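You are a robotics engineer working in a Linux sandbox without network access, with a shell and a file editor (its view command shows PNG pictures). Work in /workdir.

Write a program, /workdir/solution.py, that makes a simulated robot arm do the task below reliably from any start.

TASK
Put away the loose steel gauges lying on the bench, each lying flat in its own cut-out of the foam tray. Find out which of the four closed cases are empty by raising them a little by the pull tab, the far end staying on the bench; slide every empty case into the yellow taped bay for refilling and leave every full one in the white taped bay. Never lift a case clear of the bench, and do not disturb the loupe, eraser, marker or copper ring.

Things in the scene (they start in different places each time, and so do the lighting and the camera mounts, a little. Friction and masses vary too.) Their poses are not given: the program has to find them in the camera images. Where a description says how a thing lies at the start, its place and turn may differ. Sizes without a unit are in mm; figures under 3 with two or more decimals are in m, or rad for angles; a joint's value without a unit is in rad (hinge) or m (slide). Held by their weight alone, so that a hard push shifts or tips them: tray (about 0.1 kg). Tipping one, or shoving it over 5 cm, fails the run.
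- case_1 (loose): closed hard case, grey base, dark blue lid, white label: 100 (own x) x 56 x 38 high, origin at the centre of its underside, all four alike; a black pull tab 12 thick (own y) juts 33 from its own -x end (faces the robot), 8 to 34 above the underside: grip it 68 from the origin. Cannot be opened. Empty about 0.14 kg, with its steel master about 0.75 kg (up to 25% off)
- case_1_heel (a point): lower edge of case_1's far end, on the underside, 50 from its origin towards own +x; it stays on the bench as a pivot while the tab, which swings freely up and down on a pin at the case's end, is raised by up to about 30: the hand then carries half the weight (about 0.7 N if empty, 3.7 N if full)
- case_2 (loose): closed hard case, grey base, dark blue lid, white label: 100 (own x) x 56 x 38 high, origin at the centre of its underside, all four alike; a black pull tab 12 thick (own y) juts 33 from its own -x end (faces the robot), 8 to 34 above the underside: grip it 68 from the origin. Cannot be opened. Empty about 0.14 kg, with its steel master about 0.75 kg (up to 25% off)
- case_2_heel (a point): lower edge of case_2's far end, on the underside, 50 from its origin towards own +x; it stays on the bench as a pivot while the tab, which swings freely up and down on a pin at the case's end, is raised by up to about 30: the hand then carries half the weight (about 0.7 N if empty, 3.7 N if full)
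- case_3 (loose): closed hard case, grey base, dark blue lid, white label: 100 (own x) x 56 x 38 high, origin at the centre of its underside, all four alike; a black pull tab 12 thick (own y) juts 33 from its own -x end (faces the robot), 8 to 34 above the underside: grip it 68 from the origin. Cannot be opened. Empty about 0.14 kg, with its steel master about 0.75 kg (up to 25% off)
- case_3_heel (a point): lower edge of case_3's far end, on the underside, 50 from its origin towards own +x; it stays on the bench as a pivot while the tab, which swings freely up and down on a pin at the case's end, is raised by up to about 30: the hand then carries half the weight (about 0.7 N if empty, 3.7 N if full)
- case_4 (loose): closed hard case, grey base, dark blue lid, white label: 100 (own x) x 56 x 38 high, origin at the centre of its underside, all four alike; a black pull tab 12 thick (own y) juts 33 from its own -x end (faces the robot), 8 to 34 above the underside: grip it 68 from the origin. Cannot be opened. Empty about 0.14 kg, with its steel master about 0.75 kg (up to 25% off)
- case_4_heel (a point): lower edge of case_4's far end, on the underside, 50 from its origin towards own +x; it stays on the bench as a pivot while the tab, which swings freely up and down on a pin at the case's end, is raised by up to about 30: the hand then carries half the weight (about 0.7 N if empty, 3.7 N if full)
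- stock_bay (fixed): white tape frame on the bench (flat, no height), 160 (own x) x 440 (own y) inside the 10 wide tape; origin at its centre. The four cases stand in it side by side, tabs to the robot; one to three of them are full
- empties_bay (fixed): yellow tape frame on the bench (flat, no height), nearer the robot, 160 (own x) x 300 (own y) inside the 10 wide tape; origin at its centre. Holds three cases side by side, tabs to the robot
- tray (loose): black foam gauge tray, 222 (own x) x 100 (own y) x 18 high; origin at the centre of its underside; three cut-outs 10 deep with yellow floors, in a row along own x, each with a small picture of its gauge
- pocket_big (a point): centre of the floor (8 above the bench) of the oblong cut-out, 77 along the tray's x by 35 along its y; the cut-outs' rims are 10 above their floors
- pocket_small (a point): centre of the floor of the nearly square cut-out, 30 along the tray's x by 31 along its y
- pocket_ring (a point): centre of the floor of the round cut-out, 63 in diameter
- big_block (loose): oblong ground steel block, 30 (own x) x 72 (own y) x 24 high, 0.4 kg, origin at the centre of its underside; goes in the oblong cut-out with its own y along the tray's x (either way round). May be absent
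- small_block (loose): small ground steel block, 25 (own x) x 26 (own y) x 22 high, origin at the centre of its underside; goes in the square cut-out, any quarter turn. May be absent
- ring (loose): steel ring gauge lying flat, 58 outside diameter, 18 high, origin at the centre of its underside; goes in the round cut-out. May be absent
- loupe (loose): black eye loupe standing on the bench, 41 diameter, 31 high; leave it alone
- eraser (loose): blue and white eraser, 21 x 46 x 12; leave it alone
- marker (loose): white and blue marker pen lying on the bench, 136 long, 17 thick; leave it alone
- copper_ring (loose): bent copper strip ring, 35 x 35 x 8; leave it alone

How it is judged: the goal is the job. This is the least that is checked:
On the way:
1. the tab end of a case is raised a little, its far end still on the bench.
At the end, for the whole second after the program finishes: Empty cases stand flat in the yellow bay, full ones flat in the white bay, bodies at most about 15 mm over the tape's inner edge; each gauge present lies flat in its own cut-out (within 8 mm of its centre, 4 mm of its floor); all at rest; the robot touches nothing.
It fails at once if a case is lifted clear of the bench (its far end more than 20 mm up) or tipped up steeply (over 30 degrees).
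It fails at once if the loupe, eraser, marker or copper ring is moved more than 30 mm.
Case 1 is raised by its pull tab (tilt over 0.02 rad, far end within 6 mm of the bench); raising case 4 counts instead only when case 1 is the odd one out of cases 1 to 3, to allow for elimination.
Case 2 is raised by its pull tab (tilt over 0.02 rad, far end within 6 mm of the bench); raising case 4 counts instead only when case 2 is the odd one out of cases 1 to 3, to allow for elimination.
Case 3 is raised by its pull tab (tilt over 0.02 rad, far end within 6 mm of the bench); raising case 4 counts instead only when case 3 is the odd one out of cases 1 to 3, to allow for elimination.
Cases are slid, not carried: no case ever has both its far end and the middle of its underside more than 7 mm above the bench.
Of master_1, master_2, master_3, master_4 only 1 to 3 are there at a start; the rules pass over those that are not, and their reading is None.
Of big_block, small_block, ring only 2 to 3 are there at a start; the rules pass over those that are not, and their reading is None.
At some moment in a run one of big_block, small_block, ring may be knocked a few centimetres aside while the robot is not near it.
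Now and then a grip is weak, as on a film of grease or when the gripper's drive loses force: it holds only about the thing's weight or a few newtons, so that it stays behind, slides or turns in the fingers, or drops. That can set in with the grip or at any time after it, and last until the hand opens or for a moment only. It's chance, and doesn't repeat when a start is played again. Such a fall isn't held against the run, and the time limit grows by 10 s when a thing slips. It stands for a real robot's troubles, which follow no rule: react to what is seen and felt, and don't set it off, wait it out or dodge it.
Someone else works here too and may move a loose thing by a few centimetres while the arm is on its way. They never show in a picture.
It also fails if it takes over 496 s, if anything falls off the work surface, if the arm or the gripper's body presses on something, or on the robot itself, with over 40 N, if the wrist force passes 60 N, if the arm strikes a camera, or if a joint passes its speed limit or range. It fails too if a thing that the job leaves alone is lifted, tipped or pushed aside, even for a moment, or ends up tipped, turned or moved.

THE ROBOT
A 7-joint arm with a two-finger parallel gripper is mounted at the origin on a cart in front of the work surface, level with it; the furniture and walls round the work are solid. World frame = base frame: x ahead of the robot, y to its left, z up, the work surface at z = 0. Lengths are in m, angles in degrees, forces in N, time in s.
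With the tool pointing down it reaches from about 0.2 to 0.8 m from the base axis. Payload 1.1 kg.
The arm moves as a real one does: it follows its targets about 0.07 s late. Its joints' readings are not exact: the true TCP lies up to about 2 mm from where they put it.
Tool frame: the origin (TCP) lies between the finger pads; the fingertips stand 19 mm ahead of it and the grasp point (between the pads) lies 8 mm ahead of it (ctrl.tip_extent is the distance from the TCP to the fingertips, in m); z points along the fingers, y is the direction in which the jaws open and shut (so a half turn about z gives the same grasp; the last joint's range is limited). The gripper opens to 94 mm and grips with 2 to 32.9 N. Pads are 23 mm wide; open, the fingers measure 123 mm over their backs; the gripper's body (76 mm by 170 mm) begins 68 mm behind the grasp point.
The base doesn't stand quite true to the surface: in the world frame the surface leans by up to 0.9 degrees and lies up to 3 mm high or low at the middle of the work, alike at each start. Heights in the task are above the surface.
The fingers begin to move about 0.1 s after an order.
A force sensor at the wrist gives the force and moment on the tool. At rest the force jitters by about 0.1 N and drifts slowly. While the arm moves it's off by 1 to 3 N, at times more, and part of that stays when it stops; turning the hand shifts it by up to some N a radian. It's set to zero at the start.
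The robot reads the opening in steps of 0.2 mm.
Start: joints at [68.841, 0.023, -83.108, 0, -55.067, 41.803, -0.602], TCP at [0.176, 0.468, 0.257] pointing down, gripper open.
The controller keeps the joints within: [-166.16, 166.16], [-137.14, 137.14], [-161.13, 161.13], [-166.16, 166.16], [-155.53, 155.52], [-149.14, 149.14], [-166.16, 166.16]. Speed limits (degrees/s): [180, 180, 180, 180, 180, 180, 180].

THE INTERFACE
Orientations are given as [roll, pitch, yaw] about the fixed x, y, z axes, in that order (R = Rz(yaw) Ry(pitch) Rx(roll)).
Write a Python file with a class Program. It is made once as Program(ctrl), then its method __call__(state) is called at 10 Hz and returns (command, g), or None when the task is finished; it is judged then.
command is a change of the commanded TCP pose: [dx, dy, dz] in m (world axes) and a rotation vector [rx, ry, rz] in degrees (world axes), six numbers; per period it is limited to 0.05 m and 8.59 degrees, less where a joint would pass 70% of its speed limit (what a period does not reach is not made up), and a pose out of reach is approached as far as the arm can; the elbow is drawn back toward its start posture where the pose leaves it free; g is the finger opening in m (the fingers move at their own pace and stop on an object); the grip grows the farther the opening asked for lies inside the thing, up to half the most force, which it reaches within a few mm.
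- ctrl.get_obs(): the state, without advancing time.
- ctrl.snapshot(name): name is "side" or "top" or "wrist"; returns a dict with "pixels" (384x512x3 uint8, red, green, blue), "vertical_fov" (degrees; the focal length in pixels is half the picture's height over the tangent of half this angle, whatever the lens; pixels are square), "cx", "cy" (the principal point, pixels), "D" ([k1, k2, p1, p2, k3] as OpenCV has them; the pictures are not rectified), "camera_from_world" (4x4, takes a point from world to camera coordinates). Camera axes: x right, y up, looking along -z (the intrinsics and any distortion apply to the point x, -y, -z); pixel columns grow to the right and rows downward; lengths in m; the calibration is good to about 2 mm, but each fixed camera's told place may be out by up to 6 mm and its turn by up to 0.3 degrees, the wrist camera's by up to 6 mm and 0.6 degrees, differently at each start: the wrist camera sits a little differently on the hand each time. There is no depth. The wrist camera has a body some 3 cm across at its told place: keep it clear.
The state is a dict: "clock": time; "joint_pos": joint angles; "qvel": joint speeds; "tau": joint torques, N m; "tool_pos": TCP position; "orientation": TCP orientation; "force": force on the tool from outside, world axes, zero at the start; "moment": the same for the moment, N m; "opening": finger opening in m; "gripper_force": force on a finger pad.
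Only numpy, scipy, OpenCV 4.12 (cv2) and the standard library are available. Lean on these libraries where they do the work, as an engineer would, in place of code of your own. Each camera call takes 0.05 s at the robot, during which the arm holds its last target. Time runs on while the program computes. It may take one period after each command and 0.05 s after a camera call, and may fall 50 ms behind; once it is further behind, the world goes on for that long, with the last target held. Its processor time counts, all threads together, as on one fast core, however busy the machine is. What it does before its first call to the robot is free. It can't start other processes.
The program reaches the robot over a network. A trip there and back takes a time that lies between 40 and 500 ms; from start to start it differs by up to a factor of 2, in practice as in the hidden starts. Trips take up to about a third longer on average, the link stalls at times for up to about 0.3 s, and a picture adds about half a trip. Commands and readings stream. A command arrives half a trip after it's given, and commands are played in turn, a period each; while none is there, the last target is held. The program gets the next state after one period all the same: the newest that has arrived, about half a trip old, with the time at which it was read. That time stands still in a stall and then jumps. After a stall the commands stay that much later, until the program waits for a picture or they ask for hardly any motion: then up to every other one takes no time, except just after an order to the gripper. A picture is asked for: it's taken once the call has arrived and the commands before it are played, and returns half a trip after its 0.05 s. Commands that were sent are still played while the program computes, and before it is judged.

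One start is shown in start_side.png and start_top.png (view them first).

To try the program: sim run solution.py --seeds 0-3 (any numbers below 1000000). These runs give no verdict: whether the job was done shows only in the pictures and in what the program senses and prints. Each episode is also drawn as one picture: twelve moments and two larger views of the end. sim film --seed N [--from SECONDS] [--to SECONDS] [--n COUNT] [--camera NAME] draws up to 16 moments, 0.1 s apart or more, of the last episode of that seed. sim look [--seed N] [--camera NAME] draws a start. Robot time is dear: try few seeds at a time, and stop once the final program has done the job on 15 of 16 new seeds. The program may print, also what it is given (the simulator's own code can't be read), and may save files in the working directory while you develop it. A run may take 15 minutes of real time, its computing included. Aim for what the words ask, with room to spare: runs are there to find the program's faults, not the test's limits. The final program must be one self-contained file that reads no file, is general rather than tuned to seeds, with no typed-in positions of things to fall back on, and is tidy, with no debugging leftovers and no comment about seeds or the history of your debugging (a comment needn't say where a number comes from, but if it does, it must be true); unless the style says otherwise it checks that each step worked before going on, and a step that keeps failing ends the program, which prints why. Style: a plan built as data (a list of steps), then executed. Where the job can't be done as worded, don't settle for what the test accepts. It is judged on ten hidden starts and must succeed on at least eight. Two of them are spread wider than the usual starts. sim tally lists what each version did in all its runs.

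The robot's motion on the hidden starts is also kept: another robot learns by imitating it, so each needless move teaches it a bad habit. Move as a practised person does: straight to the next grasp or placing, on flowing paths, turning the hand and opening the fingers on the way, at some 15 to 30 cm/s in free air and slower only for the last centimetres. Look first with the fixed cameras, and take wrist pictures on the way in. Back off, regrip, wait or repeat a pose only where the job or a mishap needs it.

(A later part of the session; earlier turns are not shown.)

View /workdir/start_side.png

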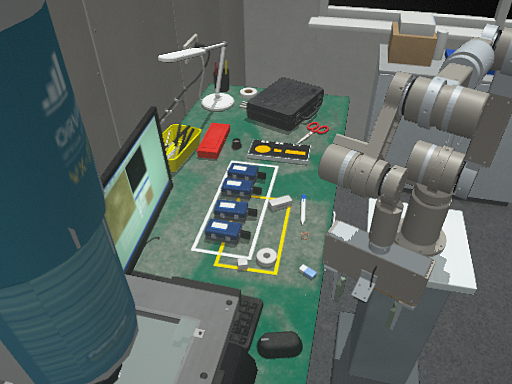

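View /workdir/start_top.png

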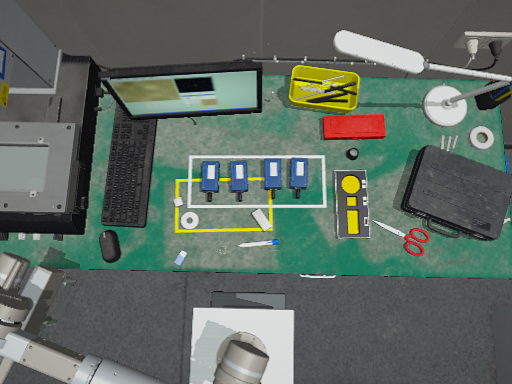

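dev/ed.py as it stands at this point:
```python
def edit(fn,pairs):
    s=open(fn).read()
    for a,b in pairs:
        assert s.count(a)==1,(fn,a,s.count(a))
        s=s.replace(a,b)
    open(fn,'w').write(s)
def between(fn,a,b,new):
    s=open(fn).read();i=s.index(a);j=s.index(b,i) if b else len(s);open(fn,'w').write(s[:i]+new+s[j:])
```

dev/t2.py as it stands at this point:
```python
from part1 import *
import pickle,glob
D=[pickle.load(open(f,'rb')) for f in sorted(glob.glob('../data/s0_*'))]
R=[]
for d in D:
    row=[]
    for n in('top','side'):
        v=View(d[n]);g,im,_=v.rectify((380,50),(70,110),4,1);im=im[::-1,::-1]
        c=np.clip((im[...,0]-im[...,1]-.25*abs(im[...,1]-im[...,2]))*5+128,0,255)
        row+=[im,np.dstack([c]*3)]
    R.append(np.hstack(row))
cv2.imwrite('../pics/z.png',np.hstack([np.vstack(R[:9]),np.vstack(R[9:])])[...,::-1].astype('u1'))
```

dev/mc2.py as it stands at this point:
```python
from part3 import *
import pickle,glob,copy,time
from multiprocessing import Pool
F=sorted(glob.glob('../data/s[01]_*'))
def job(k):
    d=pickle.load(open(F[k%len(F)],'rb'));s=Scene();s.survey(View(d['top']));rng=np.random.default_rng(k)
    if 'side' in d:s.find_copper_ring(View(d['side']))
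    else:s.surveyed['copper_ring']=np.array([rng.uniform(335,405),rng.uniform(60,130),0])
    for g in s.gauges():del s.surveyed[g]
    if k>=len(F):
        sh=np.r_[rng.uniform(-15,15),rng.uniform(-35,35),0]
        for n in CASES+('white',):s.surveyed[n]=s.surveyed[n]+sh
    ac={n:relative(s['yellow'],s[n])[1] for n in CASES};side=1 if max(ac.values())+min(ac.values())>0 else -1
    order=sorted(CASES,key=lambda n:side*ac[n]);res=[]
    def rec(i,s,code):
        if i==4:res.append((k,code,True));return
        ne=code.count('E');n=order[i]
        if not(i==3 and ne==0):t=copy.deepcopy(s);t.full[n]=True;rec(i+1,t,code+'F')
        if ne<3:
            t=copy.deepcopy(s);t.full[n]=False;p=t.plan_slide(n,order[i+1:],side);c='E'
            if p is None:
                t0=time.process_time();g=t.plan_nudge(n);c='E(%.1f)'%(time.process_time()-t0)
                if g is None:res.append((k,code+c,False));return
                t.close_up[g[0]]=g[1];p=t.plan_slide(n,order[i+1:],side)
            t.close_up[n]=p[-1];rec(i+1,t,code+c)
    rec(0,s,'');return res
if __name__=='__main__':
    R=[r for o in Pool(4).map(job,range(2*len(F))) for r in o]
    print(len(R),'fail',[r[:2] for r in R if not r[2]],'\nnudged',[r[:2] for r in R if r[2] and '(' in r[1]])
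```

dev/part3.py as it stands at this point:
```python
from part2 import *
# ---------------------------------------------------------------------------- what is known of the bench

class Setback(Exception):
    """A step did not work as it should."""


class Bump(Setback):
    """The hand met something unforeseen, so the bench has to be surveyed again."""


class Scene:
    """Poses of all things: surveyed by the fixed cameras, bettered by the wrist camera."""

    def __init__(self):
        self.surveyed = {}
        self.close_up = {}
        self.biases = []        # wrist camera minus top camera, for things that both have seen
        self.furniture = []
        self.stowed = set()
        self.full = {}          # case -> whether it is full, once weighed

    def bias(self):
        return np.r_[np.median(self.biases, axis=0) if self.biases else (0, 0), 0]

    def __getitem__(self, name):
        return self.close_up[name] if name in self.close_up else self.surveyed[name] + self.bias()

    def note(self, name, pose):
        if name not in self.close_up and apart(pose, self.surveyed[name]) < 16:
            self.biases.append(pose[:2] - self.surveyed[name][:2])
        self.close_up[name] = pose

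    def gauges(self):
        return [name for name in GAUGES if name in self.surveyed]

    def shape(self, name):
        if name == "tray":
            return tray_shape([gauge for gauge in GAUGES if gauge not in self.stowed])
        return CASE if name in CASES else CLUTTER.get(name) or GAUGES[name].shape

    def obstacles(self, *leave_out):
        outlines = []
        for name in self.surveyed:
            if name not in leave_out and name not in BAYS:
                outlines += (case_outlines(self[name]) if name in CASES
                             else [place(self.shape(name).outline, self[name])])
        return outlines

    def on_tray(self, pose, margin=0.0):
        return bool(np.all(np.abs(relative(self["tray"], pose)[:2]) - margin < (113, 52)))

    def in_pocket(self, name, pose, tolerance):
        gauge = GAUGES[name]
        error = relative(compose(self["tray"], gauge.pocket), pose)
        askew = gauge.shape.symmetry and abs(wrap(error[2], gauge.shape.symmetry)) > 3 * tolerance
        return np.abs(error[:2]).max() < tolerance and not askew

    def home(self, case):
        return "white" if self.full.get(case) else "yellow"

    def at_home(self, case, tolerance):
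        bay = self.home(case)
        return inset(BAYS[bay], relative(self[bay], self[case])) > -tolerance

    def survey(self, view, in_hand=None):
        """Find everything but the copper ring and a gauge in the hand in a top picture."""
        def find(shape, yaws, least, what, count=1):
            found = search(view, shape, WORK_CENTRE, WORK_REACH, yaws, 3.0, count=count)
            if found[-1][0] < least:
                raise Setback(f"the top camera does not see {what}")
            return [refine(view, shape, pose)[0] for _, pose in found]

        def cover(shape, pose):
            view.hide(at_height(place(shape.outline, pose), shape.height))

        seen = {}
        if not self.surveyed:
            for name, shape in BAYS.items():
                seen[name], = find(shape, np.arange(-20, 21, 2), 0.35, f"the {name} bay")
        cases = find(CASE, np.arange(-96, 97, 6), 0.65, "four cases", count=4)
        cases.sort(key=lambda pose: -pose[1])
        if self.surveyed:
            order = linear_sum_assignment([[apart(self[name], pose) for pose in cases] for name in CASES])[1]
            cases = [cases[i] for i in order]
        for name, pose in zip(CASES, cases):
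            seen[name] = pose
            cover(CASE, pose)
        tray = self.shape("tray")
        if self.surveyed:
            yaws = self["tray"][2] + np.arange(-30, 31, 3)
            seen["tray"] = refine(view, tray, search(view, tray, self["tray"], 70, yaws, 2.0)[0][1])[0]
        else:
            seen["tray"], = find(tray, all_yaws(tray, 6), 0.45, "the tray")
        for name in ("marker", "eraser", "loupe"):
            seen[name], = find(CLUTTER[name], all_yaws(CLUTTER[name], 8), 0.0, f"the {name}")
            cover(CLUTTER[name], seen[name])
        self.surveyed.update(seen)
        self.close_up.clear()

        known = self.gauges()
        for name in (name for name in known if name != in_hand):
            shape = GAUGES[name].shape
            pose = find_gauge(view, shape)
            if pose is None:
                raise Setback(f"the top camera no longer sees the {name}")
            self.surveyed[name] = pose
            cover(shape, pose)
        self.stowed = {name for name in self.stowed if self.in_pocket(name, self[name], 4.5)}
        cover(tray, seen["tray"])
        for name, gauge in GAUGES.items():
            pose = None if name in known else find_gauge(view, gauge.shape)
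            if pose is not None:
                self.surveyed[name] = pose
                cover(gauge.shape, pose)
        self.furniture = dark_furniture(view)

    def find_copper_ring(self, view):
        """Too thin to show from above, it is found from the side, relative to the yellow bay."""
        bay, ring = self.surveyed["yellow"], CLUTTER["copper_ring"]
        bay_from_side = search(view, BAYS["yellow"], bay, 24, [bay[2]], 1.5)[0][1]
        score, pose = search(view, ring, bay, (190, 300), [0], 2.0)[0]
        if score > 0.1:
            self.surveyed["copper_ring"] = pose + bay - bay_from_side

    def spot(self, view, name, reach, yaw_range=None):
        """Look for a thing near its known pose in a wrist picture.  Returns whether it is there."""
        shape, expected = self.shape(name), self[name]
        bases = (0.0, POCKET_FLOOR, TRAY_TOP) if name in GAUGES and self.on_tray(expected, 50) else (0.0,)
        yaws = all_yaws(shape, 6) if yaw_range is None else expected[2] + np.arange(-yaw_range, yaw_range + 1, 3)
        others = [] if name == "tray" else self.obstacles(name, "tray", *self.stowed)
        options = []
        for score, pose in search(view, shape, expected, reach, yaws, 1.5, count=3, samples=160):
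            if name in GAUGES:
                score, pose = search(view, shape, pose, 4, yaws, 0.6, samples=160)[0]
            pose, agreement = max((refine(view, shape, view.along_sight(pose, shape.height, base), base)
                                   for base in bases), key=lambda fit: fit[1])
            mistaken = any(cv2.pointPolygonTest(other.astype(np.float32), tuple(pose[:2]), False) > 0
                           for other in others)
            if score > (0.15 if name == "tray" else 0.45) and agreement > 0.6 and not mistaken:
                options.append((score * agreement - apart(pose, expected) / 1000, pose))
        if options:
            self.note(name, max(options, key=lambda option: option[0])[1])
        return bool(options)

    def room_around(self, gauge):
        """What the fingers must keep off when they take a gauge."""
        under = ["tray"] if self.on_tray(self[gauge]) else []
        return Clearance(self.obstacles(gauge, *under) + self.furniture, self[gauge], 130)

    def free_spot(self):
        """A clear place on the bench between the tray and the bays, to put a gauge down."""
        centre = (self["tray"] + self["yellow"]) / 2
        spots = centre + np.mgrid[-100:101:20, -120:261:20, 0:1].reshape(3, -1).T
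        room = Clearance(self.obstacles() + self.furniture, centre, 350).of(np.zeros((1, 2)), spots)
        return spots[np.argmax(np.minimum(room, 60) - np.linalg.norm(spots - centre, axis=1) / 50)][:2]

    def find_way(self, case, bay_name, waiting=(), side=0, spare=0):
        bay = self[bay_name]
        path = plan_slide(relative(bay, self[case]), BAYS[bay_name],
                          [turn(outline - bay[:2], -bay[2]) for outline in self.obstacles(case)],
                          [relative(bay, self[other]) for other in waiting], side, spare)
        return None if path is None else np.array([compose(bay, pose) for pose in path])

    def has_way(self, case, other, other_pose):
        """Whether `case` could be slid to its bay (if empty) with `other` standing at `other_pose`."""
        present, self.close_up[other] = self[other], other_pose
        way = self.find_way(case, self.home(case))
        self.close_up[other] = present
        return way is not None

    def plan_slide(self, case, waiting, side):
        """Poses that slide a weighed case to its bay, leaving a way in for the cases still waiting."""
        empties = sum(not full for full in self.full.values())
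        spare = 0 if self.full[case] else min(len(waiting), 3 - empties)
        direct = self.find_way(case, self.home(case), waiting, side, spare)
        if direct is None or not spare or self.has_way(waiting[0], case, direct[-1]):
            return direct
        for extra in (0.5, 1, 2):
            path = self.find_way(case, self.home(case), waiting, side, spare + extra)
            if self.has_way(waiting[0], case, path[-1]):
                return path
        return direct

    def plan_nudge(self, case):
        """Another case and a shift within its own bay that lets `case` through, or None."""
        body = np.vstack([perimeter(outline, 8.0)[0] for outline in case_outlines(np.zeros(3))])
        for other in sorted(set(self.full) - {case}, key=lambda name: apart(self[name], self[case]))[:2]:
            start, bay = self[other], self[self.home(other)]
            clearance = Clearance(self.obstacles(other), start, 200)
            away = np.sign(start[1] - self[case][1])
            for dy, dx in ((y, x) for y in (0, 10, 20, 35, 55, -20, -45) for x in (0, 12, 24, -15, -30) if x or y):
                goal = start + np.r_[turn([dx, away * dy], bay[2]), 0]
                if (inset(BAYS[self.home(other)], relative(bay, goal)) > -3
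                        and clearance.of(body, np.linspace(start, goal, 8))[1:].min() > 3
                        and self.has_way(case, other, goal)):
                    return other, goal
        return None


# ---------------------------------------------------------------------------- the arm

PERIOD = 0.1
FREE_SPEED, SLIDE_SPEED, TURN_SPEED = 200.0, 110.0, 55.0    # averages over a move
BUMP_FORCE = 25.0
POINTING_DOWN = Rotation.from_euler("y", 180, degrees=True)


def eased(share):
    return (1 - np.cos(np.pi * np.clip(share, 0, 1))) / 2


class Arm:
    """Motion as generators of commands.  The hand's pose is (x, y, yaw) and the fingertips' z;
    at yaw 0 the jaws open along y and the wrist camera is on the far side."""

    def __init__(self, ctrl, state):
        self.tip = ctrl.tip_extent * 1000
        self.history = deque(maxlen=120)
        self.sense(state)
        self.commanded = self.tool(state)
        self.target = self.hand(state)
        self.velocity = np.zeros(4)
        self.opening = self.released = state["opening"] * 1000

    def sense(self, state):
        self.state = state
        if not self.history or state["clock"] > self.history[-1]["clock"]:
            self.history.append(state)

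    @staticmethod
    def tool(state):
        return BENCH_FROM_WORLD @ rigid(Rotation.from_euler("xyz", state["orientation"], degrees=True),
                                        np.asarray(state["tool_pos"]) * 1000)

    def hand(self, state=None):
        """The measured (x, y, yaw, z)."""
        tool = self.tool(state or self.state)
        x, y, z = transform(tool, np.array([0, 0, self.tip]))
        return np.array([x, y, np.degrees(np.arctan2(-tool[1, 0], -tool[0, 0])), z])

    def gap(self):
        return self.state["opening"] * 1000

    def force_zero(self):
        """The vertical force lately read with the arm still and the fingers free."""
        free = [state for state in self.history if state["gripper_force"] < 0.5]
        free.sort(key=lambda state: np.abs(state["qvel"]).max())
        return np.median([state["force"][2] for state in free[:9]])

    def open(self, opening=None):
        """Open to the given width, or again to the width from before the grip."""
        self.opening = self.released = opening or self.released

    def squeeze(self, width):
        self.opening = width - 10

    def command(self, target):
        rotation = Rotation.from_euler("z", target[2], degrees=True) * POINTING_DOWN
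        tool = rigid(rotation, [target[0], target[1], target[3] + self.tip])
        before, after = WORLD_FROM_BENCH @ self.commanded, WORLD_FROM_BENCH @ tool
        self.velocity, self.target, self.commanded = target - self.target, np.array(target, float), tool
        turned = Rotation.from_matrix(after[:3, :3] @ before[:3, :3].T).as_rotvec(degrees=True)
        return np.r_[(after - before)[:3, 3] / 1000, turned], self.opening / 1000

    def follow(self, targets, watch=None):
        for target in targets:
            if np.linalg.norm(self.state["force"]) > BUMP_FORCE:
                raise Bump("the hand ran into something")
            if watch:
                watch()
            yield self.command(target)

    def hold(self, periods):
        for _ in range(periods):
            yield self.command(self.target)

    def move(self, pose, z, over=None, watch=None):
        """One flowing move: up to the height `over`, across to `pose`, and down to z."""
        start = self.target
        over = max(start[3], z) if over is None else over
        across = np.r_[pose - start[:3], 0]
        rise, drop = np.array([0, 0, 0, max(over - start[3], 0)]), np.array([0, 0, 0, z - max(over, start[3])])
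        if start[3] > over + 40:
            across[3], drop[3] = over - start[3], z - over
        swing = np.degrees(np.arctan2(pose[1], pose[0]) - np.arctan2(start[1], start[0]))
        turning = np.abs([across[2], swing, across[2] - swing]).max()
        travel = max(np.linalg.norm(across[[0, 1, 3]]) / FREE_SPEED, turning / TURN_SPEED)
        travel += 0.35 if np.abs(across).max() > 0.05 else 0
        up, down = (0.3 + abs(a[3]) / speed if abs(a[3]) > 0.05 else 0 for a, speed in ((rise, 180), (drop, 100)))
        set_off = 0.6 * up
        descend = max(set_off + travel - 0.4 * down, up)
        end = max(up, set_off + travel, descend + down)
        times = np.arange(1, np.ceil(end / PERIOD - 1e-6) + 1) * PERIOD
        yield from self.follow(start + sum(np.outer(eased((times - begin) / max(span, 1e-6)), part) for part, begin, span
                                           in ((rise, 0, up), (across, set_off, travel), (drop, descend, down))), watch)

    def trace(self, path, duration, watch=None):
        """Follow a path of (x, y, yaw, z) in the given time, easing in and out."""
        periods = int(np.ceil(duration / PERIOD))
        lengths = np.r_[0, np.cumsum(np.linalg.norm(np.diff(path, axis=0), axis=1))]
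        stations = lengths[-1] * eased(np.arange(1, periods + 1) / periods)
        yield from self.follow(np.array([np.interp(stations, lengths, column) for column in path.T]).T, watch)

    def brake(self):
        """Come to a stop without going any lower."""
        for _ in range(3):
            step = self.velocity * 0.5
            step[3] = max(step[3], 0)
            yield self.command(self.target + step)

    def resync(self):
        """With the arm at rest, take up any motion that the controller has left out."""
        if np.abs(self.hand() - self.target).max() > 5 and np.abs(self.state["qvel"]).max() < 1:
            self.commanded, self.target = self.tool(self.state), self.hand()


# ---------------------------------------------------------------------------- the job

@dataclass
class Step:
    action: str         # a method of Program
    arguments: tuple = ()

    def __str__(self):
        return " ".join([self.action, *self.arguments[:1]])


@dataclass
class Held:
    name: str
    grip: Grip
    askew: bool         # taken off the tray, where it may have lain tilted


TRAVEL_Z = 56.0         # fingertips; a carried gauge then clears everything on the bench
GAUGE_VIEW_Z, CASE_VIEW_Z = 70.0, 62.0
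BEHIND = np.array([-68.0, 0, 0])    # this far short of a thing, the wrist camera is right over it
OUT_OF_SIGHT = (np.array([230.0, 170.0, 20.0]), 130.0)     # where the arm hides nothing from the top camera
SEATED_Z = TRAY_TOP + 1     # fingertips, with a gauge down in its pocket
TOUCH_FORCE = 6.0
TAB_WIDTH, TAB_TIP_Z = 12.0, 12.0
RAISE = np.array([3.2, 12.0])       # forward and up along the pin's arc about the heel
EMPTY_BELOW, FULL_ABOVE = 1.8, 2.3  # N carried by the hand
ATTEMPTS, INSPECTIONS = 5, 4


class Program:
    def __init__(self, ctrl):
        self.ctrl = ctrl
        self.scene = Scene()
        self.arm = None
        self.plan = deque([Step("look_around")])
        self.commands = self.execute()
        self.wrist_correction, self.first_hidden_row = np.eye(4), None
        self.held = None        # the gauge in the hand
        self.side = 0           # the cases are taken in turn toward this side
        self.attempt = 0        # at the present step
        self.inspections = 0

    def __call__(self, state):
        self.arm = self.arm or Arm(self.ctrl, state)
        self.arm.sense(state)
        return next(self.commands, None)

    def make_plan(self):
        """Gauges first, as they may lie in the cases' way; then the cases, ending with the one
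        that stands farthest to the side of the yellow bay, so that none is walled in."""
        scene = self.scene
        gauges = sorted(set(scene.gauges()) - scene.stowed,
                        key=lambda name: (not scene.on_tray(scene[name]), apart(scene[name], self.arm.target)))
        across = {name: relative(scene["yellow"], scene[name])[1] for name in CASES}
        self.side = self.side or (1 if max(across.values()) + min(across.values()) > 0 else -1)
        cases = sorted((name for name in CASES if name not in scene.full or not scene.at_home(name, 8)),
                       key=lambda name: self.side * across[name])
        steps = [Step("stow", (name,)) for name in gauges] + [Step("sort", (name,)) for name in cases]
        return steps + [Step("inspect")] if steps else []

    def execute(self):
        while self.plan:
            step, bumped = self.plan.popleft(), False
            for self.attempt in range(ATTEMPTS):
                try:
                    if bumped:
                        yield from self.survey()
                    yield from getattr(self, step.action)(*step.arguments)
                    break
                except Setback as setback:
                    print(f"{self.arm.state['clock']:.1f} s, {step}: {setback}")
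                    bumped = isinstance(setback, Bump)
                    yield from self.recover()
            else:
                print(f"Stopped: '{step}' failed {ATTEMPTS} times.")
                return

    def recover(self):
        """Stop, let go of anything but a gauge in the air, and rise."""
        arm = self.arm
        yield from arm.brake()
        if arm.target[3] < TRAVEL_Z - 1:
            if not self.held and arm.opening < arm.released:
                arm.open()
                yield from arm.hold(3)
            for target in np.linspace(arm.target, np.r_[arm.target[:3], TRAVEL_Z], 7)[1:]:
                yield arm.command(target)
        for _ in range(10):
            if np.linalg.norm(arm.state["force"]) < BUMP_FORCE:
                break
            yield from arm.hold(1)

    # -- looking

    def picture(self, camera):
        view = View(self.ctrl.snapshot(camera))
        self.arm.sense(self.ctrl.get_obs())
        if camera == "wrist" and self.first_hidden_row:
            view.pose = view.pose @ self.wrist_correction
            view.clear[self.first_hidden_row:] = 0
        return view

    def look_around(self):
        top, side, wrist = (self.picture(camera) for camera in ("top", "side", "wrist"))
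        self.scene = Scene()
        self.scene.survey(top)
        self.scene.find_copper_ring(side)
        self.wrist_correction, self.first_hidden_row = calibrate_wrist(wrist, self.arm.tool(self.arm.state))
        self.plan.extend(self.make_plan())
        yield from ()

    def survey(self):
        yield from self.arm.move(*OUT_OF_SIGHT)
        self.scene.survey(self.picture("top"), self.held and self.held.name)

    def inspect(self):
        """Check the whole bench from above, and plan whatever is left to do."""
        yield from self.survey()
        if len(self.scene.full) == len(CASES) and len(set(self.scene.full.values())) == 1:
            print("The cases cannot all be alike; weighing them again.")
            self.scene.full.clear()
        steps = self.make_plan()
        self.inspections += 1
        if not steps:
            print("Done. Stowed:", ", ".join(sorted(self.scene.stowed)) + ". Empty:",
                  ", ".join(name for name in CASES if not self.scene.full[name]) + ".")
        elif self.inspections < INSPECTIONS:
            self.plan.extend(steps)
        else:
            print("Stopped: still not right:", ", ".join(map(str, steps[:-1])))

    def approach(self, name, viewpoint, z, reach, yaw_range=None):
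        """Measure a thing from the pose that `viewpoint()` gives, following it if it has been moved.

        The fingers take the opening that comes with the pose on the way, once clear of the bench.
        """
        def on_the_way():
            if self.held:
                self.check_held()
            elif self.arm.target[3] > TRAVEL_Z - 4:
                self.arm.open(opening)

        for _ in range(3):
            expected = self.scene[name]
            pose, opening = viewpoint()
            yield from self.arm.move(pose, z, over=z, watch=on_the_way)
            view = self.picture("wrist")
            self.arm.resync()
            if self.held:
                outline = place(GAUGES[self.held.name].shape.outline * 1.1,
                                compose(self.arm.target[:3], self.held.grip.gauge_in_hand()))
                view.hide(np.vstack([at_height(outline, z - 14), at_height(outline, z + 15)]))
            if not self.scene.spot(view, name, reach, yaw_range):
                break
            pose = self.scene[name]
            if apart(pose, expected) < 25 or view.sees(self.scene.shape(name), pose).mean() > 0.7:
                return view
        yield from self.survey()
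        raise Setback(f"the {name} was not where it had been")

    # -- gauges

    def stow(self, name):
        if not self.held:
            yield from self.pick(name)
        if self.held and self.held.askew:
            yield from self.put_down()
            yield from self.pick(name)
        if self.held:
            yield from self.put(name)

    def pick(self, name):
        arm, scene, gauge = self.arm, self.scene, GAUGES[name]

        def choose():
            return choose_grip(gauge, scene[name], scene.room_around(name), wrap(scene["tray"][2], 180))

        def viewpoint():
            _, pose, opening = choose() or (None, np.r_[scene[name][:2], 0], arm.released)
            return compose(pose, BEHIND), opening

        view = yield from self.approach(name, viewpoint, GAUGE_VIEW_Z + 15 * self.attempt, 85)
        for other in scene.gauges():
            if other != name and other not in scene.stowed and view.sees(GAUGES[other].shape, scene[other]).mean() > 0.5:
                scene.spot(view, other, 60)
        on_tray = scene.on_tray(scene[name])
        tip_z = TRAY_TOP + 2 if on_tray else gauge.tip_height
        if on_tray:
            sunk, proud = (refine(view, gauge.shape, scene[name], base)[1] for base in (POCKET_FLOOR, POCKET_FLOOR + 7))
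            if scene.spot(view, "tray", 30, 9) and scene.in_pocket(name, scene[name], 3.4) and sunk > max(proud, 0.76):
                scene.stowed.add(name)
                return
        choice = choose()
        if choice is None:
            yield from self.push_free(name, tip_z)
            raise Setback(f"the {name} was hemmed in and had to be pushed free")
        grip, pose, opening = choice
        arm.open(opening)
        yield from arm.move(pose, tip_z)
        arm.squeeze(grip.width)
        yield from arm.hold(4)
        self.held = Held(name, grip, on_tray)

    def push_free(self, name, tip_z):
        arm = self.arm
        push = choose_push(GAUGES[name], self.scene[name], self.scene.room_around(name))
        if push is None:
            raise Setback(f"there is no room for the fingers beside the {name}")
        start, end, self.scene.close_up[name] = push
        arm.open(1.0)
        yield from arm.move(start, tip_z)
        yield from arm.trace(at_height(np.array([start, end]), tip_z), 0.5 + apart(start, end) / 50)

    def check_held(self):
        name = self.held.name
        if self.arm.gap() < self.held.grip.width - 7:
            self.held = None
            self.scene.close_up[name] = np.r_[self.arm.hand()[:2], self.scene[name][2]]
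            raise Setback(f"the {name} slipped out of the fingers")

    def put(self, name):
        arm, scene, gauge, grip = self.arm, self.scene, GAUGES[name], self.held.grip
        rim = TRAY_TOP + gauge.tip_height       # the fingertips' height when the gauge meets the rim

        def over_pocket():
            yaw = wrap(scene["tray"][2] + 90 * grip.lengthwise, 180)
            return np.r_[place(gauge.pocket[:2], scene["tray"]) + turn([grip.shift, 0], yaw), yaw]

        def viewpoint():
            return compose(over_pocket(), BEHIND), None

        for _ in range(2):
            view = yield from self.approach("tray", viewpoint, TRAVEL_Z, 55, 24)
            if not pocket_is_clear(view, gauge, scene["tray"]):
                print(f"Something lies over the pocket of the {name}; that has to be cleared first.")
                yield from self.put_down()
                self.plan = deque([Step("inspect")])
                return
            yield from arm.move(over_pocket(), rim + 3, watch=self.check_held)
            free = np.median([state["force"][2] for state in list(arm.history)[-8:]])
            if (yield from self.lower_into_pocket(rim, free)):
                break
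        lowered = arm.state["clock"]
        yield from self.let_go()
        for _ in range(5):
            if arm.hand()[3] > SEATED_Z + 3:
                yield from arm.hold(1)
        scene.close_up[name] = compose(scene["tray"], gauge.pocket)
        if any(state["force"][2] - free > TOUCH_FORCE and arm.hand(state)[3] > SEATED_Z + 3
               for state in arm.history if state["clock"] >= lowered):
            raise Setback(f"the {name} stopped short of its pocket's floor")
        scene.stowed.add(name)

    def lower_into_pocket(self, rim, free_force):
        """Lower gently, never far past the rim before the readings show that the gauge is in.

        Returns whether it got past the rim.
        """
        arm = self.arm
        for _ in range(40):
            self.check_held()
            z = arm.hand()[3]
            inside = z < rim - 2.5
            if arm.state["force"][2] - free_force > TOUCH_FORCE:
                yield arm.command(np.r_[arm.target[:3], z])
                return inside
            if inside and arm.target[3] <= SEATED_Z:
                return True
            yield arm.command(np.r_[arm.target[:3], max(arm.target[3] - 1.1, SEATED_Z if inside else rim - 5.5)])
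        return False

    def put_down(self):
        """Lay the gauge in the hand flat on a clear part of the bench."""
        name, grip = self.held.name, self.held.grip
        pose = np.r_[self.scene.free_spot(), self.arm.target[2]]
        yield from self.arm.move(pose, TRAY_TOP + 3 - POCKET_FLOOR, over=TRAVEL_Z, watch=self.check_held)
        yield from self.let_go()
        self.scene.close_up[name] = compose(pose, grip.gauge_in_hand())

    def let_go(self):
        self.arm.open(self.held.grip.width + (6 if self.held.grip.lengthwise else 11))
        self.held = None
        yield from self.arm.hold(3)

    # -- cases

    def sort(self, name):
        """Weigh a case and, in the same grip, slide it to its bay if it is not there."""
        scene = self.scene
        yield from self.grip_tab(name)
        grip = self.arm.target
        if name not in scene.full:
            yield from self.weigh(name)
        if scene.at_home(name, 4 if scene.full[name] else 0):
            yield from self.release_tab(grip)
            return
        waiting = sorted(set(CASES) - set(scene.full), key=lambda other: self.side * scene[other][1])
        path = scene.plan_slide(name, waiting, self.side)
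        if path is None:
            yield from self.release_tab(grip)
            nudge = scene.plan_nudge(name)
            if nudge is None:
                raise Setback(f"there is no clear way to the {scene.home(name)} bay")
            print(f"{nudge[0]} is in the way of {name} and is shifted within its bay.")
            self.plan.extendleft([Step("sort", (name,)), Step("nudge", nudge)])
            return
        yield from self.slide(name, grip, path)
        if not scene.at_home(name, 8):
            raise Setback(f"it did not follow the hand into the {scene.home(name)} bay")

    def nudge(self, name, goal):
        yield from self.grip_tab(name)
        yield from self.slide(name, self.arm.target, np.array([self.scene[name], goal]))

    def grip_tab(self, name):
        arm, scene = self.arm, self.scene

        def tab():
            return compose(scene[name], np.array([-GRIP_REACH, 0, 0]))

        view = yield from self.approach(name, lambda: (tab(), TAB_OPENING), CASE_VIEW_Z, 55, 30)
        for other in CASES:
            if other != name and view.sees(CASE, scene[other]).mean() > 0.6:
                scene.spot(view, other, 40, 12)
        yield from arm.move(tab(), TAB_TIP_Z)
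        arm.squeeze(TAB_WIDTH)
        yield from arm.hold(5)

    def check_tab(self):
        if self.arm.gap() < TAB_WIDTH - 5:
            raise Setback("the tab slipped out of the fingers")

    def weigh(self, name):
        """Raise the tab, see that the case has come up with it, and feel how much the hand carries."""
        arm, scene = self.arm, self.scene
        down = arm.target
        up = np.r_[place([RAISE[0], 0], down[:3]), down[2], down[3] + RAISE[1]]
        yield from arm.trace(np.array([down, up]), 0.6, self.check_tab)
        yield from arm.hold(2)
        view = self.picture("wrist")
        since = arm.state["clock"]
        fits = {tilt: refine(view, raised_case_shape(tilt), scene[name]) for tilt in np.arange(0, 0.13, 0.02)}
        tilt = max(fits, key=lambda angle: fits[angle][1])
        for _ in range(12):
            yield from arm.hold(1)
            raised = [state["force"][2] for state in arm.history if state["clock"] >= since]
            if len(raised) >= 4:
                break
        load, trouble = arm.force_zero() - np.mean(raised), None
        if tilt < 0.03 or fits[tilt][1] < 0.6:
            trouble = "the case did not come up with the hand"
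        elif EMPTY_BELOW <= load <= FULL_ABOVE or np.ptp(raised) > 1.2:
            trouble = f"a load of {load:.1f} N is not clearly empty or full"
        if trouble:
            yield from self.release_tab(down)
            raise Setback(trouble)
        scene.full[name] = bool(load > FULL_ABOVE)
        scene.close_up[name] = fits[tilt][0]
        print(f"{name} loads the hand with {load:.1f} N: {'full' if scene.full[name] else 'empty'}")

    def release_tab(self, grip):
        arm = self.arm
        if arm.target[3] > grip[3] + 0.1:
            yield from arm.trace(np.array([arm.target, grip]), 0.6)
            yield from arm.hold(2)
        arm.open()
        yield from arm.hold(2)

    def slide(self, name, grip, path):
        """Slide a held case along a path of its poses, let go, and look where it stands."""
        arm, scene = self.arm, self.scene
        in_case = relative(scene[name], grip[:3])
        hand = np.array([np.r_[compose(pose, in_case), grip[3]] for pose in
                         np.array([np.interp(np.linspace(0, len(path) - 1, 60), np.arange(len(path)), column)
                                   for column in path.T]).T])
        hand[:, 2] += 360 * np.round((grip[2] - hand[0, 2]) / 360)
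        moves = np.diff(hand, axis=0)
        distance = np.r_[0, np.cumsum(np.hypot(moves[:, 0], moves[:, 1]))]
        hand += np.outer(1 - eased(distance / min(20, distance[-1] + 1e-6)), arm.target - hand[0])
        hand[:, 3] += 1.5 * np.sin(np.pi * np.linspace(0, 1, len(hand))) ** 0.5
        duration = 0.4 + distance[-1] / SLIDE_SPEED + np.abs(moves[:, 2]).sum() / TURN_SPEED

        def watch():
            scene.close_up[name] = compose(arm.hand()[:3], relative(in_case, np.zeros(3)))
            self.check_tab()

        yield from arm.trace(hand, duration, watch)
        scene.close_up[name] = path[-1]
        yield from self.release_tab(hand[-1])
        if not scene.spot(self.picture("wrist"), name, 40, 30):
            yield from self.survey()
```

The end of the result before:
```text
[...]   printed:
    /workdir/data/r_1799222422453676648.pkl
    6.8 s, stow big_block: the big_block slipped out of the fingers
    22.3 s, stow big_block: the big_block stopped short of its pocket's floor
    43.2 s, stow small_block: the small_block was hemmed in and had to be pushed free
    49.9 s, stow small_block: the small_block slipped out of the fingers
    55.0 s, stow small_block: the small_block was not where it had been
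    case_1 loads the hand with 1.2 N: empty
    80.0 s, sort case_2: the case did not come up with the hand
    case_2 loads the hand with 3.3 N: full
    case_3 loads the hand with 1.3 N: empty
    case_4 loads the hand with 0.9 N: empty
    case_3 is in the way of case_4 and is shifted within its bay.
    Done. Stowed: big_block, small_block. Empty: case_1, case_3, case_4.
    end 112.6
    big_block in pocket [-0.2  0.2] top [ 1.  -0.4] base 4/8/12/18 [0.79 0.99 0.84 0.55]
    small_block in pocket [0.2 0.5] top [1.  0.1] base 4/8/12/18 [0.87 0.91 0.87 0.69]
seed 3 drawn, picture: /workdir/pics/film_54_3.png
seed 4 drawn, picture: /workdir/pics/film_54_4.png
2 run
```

```bash
cd /workdir/dev; sed -i 's/res.append((k,code+c,False))/res.append((k,code+c,False,t,n))/' mc2.py; cat >> mc2.py <<'E'
    I=[]
    for r in R:
        if r[2]:continue
        s=r[3];im=np.full((380,500,3),255,'u1');c=s['yellow'];f=lambda P:np.round(np.c_[250-(P[:,1]-c[1])*.75,240-(P[:,0]-c[0])*.75]).astype('i4')
        for b,col in(('yellow',(0,200,255)),('white',(150,150,150))):cv2.polylines(im,[f(place(BAYS[b].outline,s[b]))],True,col,2)
        for o in s.obstacles(r[4]):cv2.polylines(im,[f(o)],True,(200,0,0),2)
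        cv2.fillPoly(im,[f(o) for o in case_outlines(s[r[4]])],(0,0,200));cv2.putText(im,str(r[:2]),(5,20),0,.6,(0,0,0));I.append(im)
    if I:I+=[I[0]*0]*(-len(I)%4);cv2.imwrite('../pics/z.png',np.vstack([np.hstack(I[i:i+4]) for i in range(0,len(I),4)]))
E
OMP_NUM_THREADS=1 OPENBLAS_NUM_THREADS=1 python3 mc2.py >/dev/null
```

View /workdir/pics/z.png

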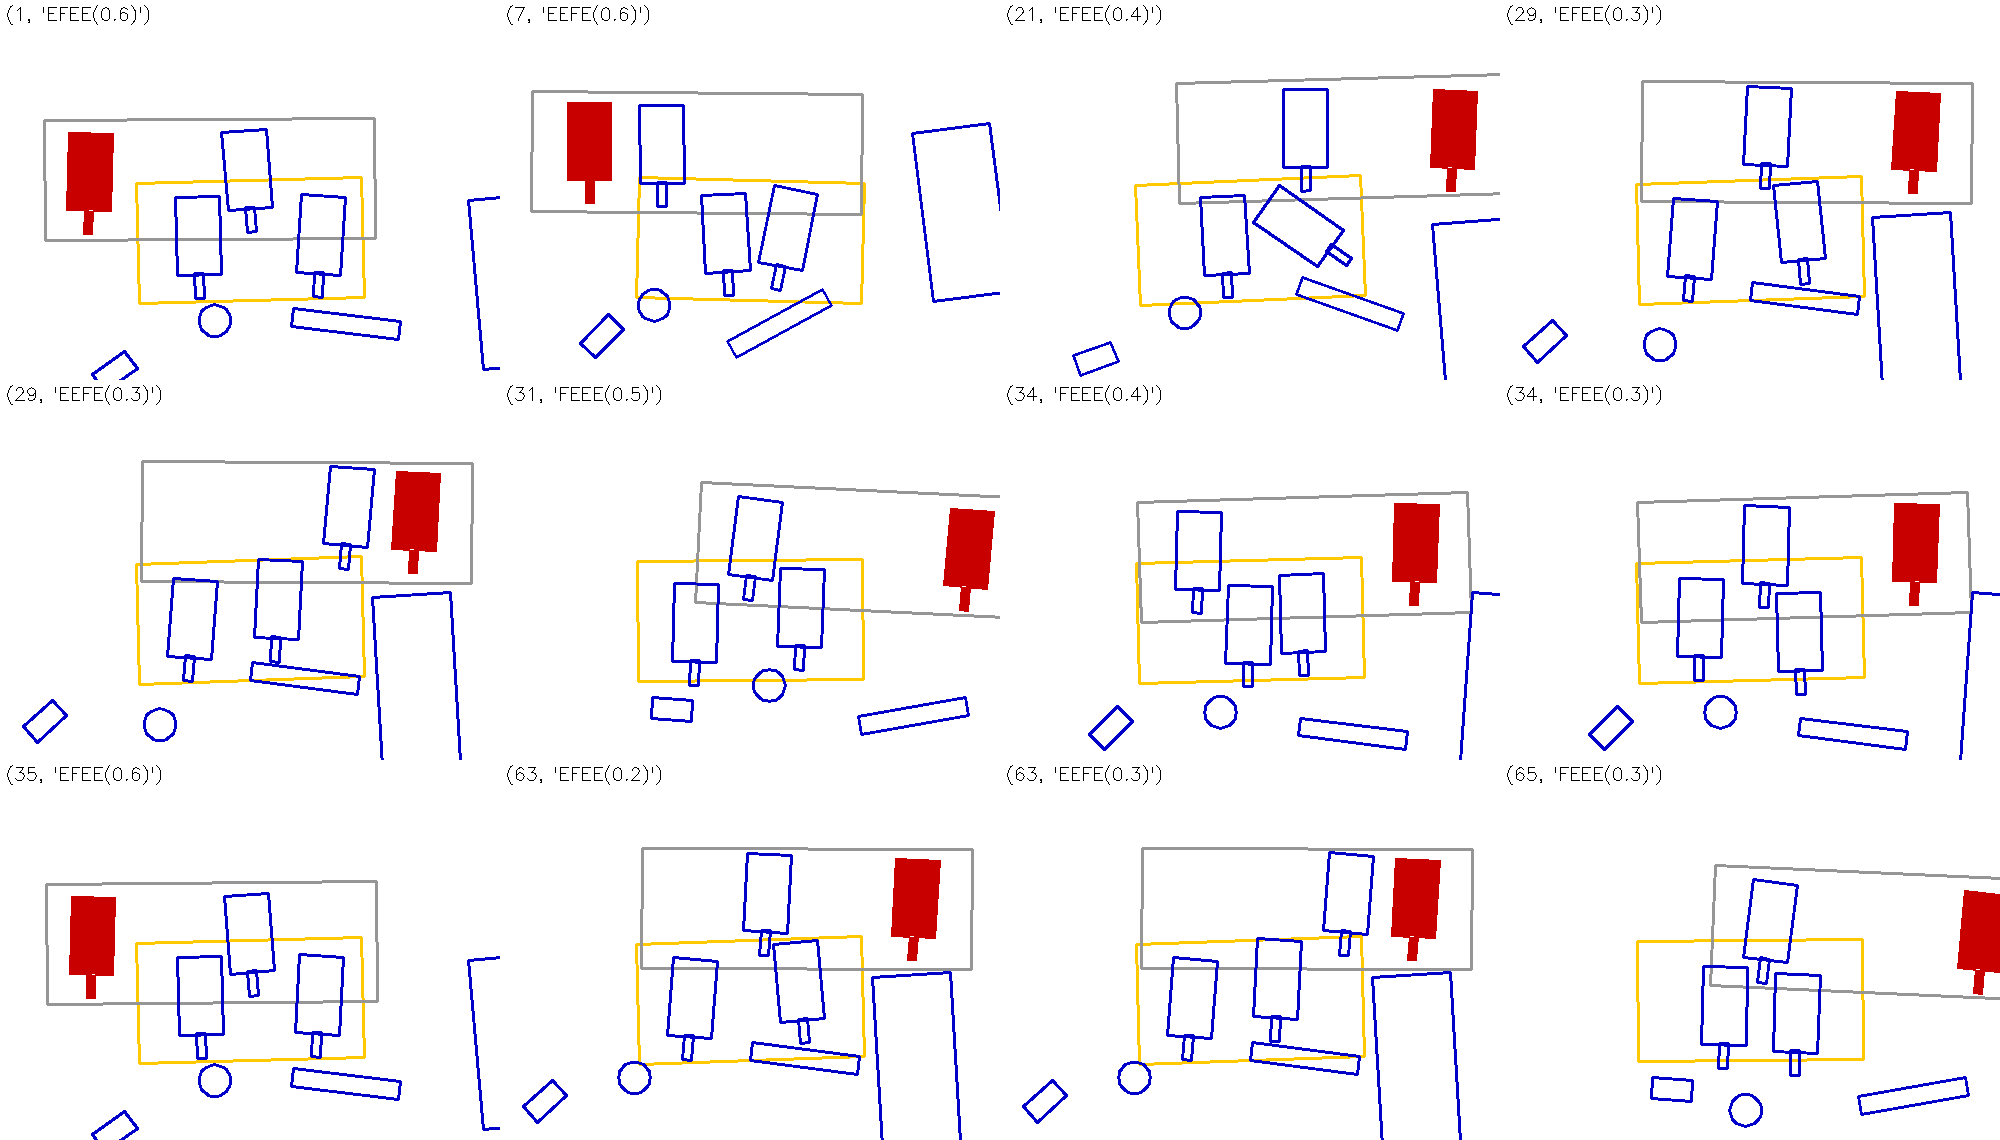

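```bash
cd /workdir/dev; export OMP_NUM_THREADS=1 OPENBLAS_NUM_THREADS=1; python3 - <<'E'
from ed import *
edit('part3.py',[('(0, 10, 20, 35, 55, -20, -45)','(0, 10, 20, 35, 55, -20, -45, 85, 130, 180)'),('self[case]))[:2]:','self[case])):'),('Clearance(self.obstacles(other), start, 200)','Clearance(self.obstacles(other), start, 260)'),('np.linspace(start, goal, 8))[1:]','np.linspace(start, goal, 20))[2:]'),('ATTEMPTS, INSPECTIONS = 5, 4','ATTEMPTS, INSPECTIONS = 6, 4')])
E
for p in 72.0 82.0 92.0; do sed -i "s/^PARKING_PITCH = .*/PARKING_PITCH = $p/" part2.py; echo $p; python3 mc2.py; done
```

```text
72.0
952 fail [(1, 'EFEE(1.0)'), (7, 'EEFE(0.8)'), (21, 'EFEE(1.0)'), (29, 'EFEE(1.4)'), (29, 'EEFE(1.3)'), (31, 'FEEE(1.1)'), (34, 'FEEE(0.8)'), (34, 'EFEE(1.0)'), (35, 'EFEE(1.3)'), (63, 'EEFE(0.9)'), (65, 'FEEE(0.8)')] 
nudged [(16, 'EFEE(0.2)'), (29, 'FFFE(0.3)'), (29, 'FEFE(0.3)'), (29, 'EFFE(0.3)'), (41, 'EEFE(0.9)'), (55, 'FFFE(0.3)'), (55, 'FEFE(0.1)'), (55, 'EFFE(0.1)'), (55, 'EEFE(0.2)'), (63, 'FFFE(0.2)'), (63, 'FEFE(0.2)'), (63, 'FEEE(0.0)'), (63, 'EFFE(0.2)'), (63, 'EFEE(0.2)')]
82.0
952 fail [(1, 'EFEE(1.7)'), (16, 'EFEE(1.7)'), (29, 'EFEE(1.8)'), (29, 'EEFE(1.1)'), (31, 'FEEE(1.3)'), (34, 'EFEE(1.3)'), (35, 'EFEE(1.5)'), (63, 'EEFE(1.5)'), (65, 'FEEE(1.6)')] 
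nudged [(7, 'EEFE(0.1)'), (29, 'FFFE(0.3)'), (29, 'FEFE(0.4)'), (29, 'EFFE(0.2)'), (41, 'EEFE(0.1)'), (55, 'FFFE(0.3)'), (55, 'FEFE(0.3)'), (55, 'EFFE(0.2)'), (55, 'EEFE(0.3)'), (63, 'FFFE(0.2)'), (63, 'FEFE(0.3)'), (63, 'EFFE(0.3)'), (63, 'EFEE(0.4)')]
92.0
952 fail [(1, 'EFEE(2.2)'), (29, 'EFEE(1.9)'), (29, 'EEFE(1.7)'), (31, 'FEEE(1.9)'), (34, 'EFEE(1.7)'), (35, 'EFEE(1.8)'), (63, 'EEFE(1.5)'), (65, 'FEEE(1.2)')] 
nudged [(29, 'FFFE(0.3)'), (29, 'FEFE(0.2)'), (29, 'EFFE(0.2)'), (55, 'FFFE(0.3)'), (55, 'FEFE(0.2)'), (55, 'EFFE(0.2)'), (55, 'EEFE(0.2)'), (63, 'FFFE(0.4)'), (63, 'FEFE(0.2)'), (63, 'EFFE(0.3)'), (63, 'EFEE(0.4)')]
```

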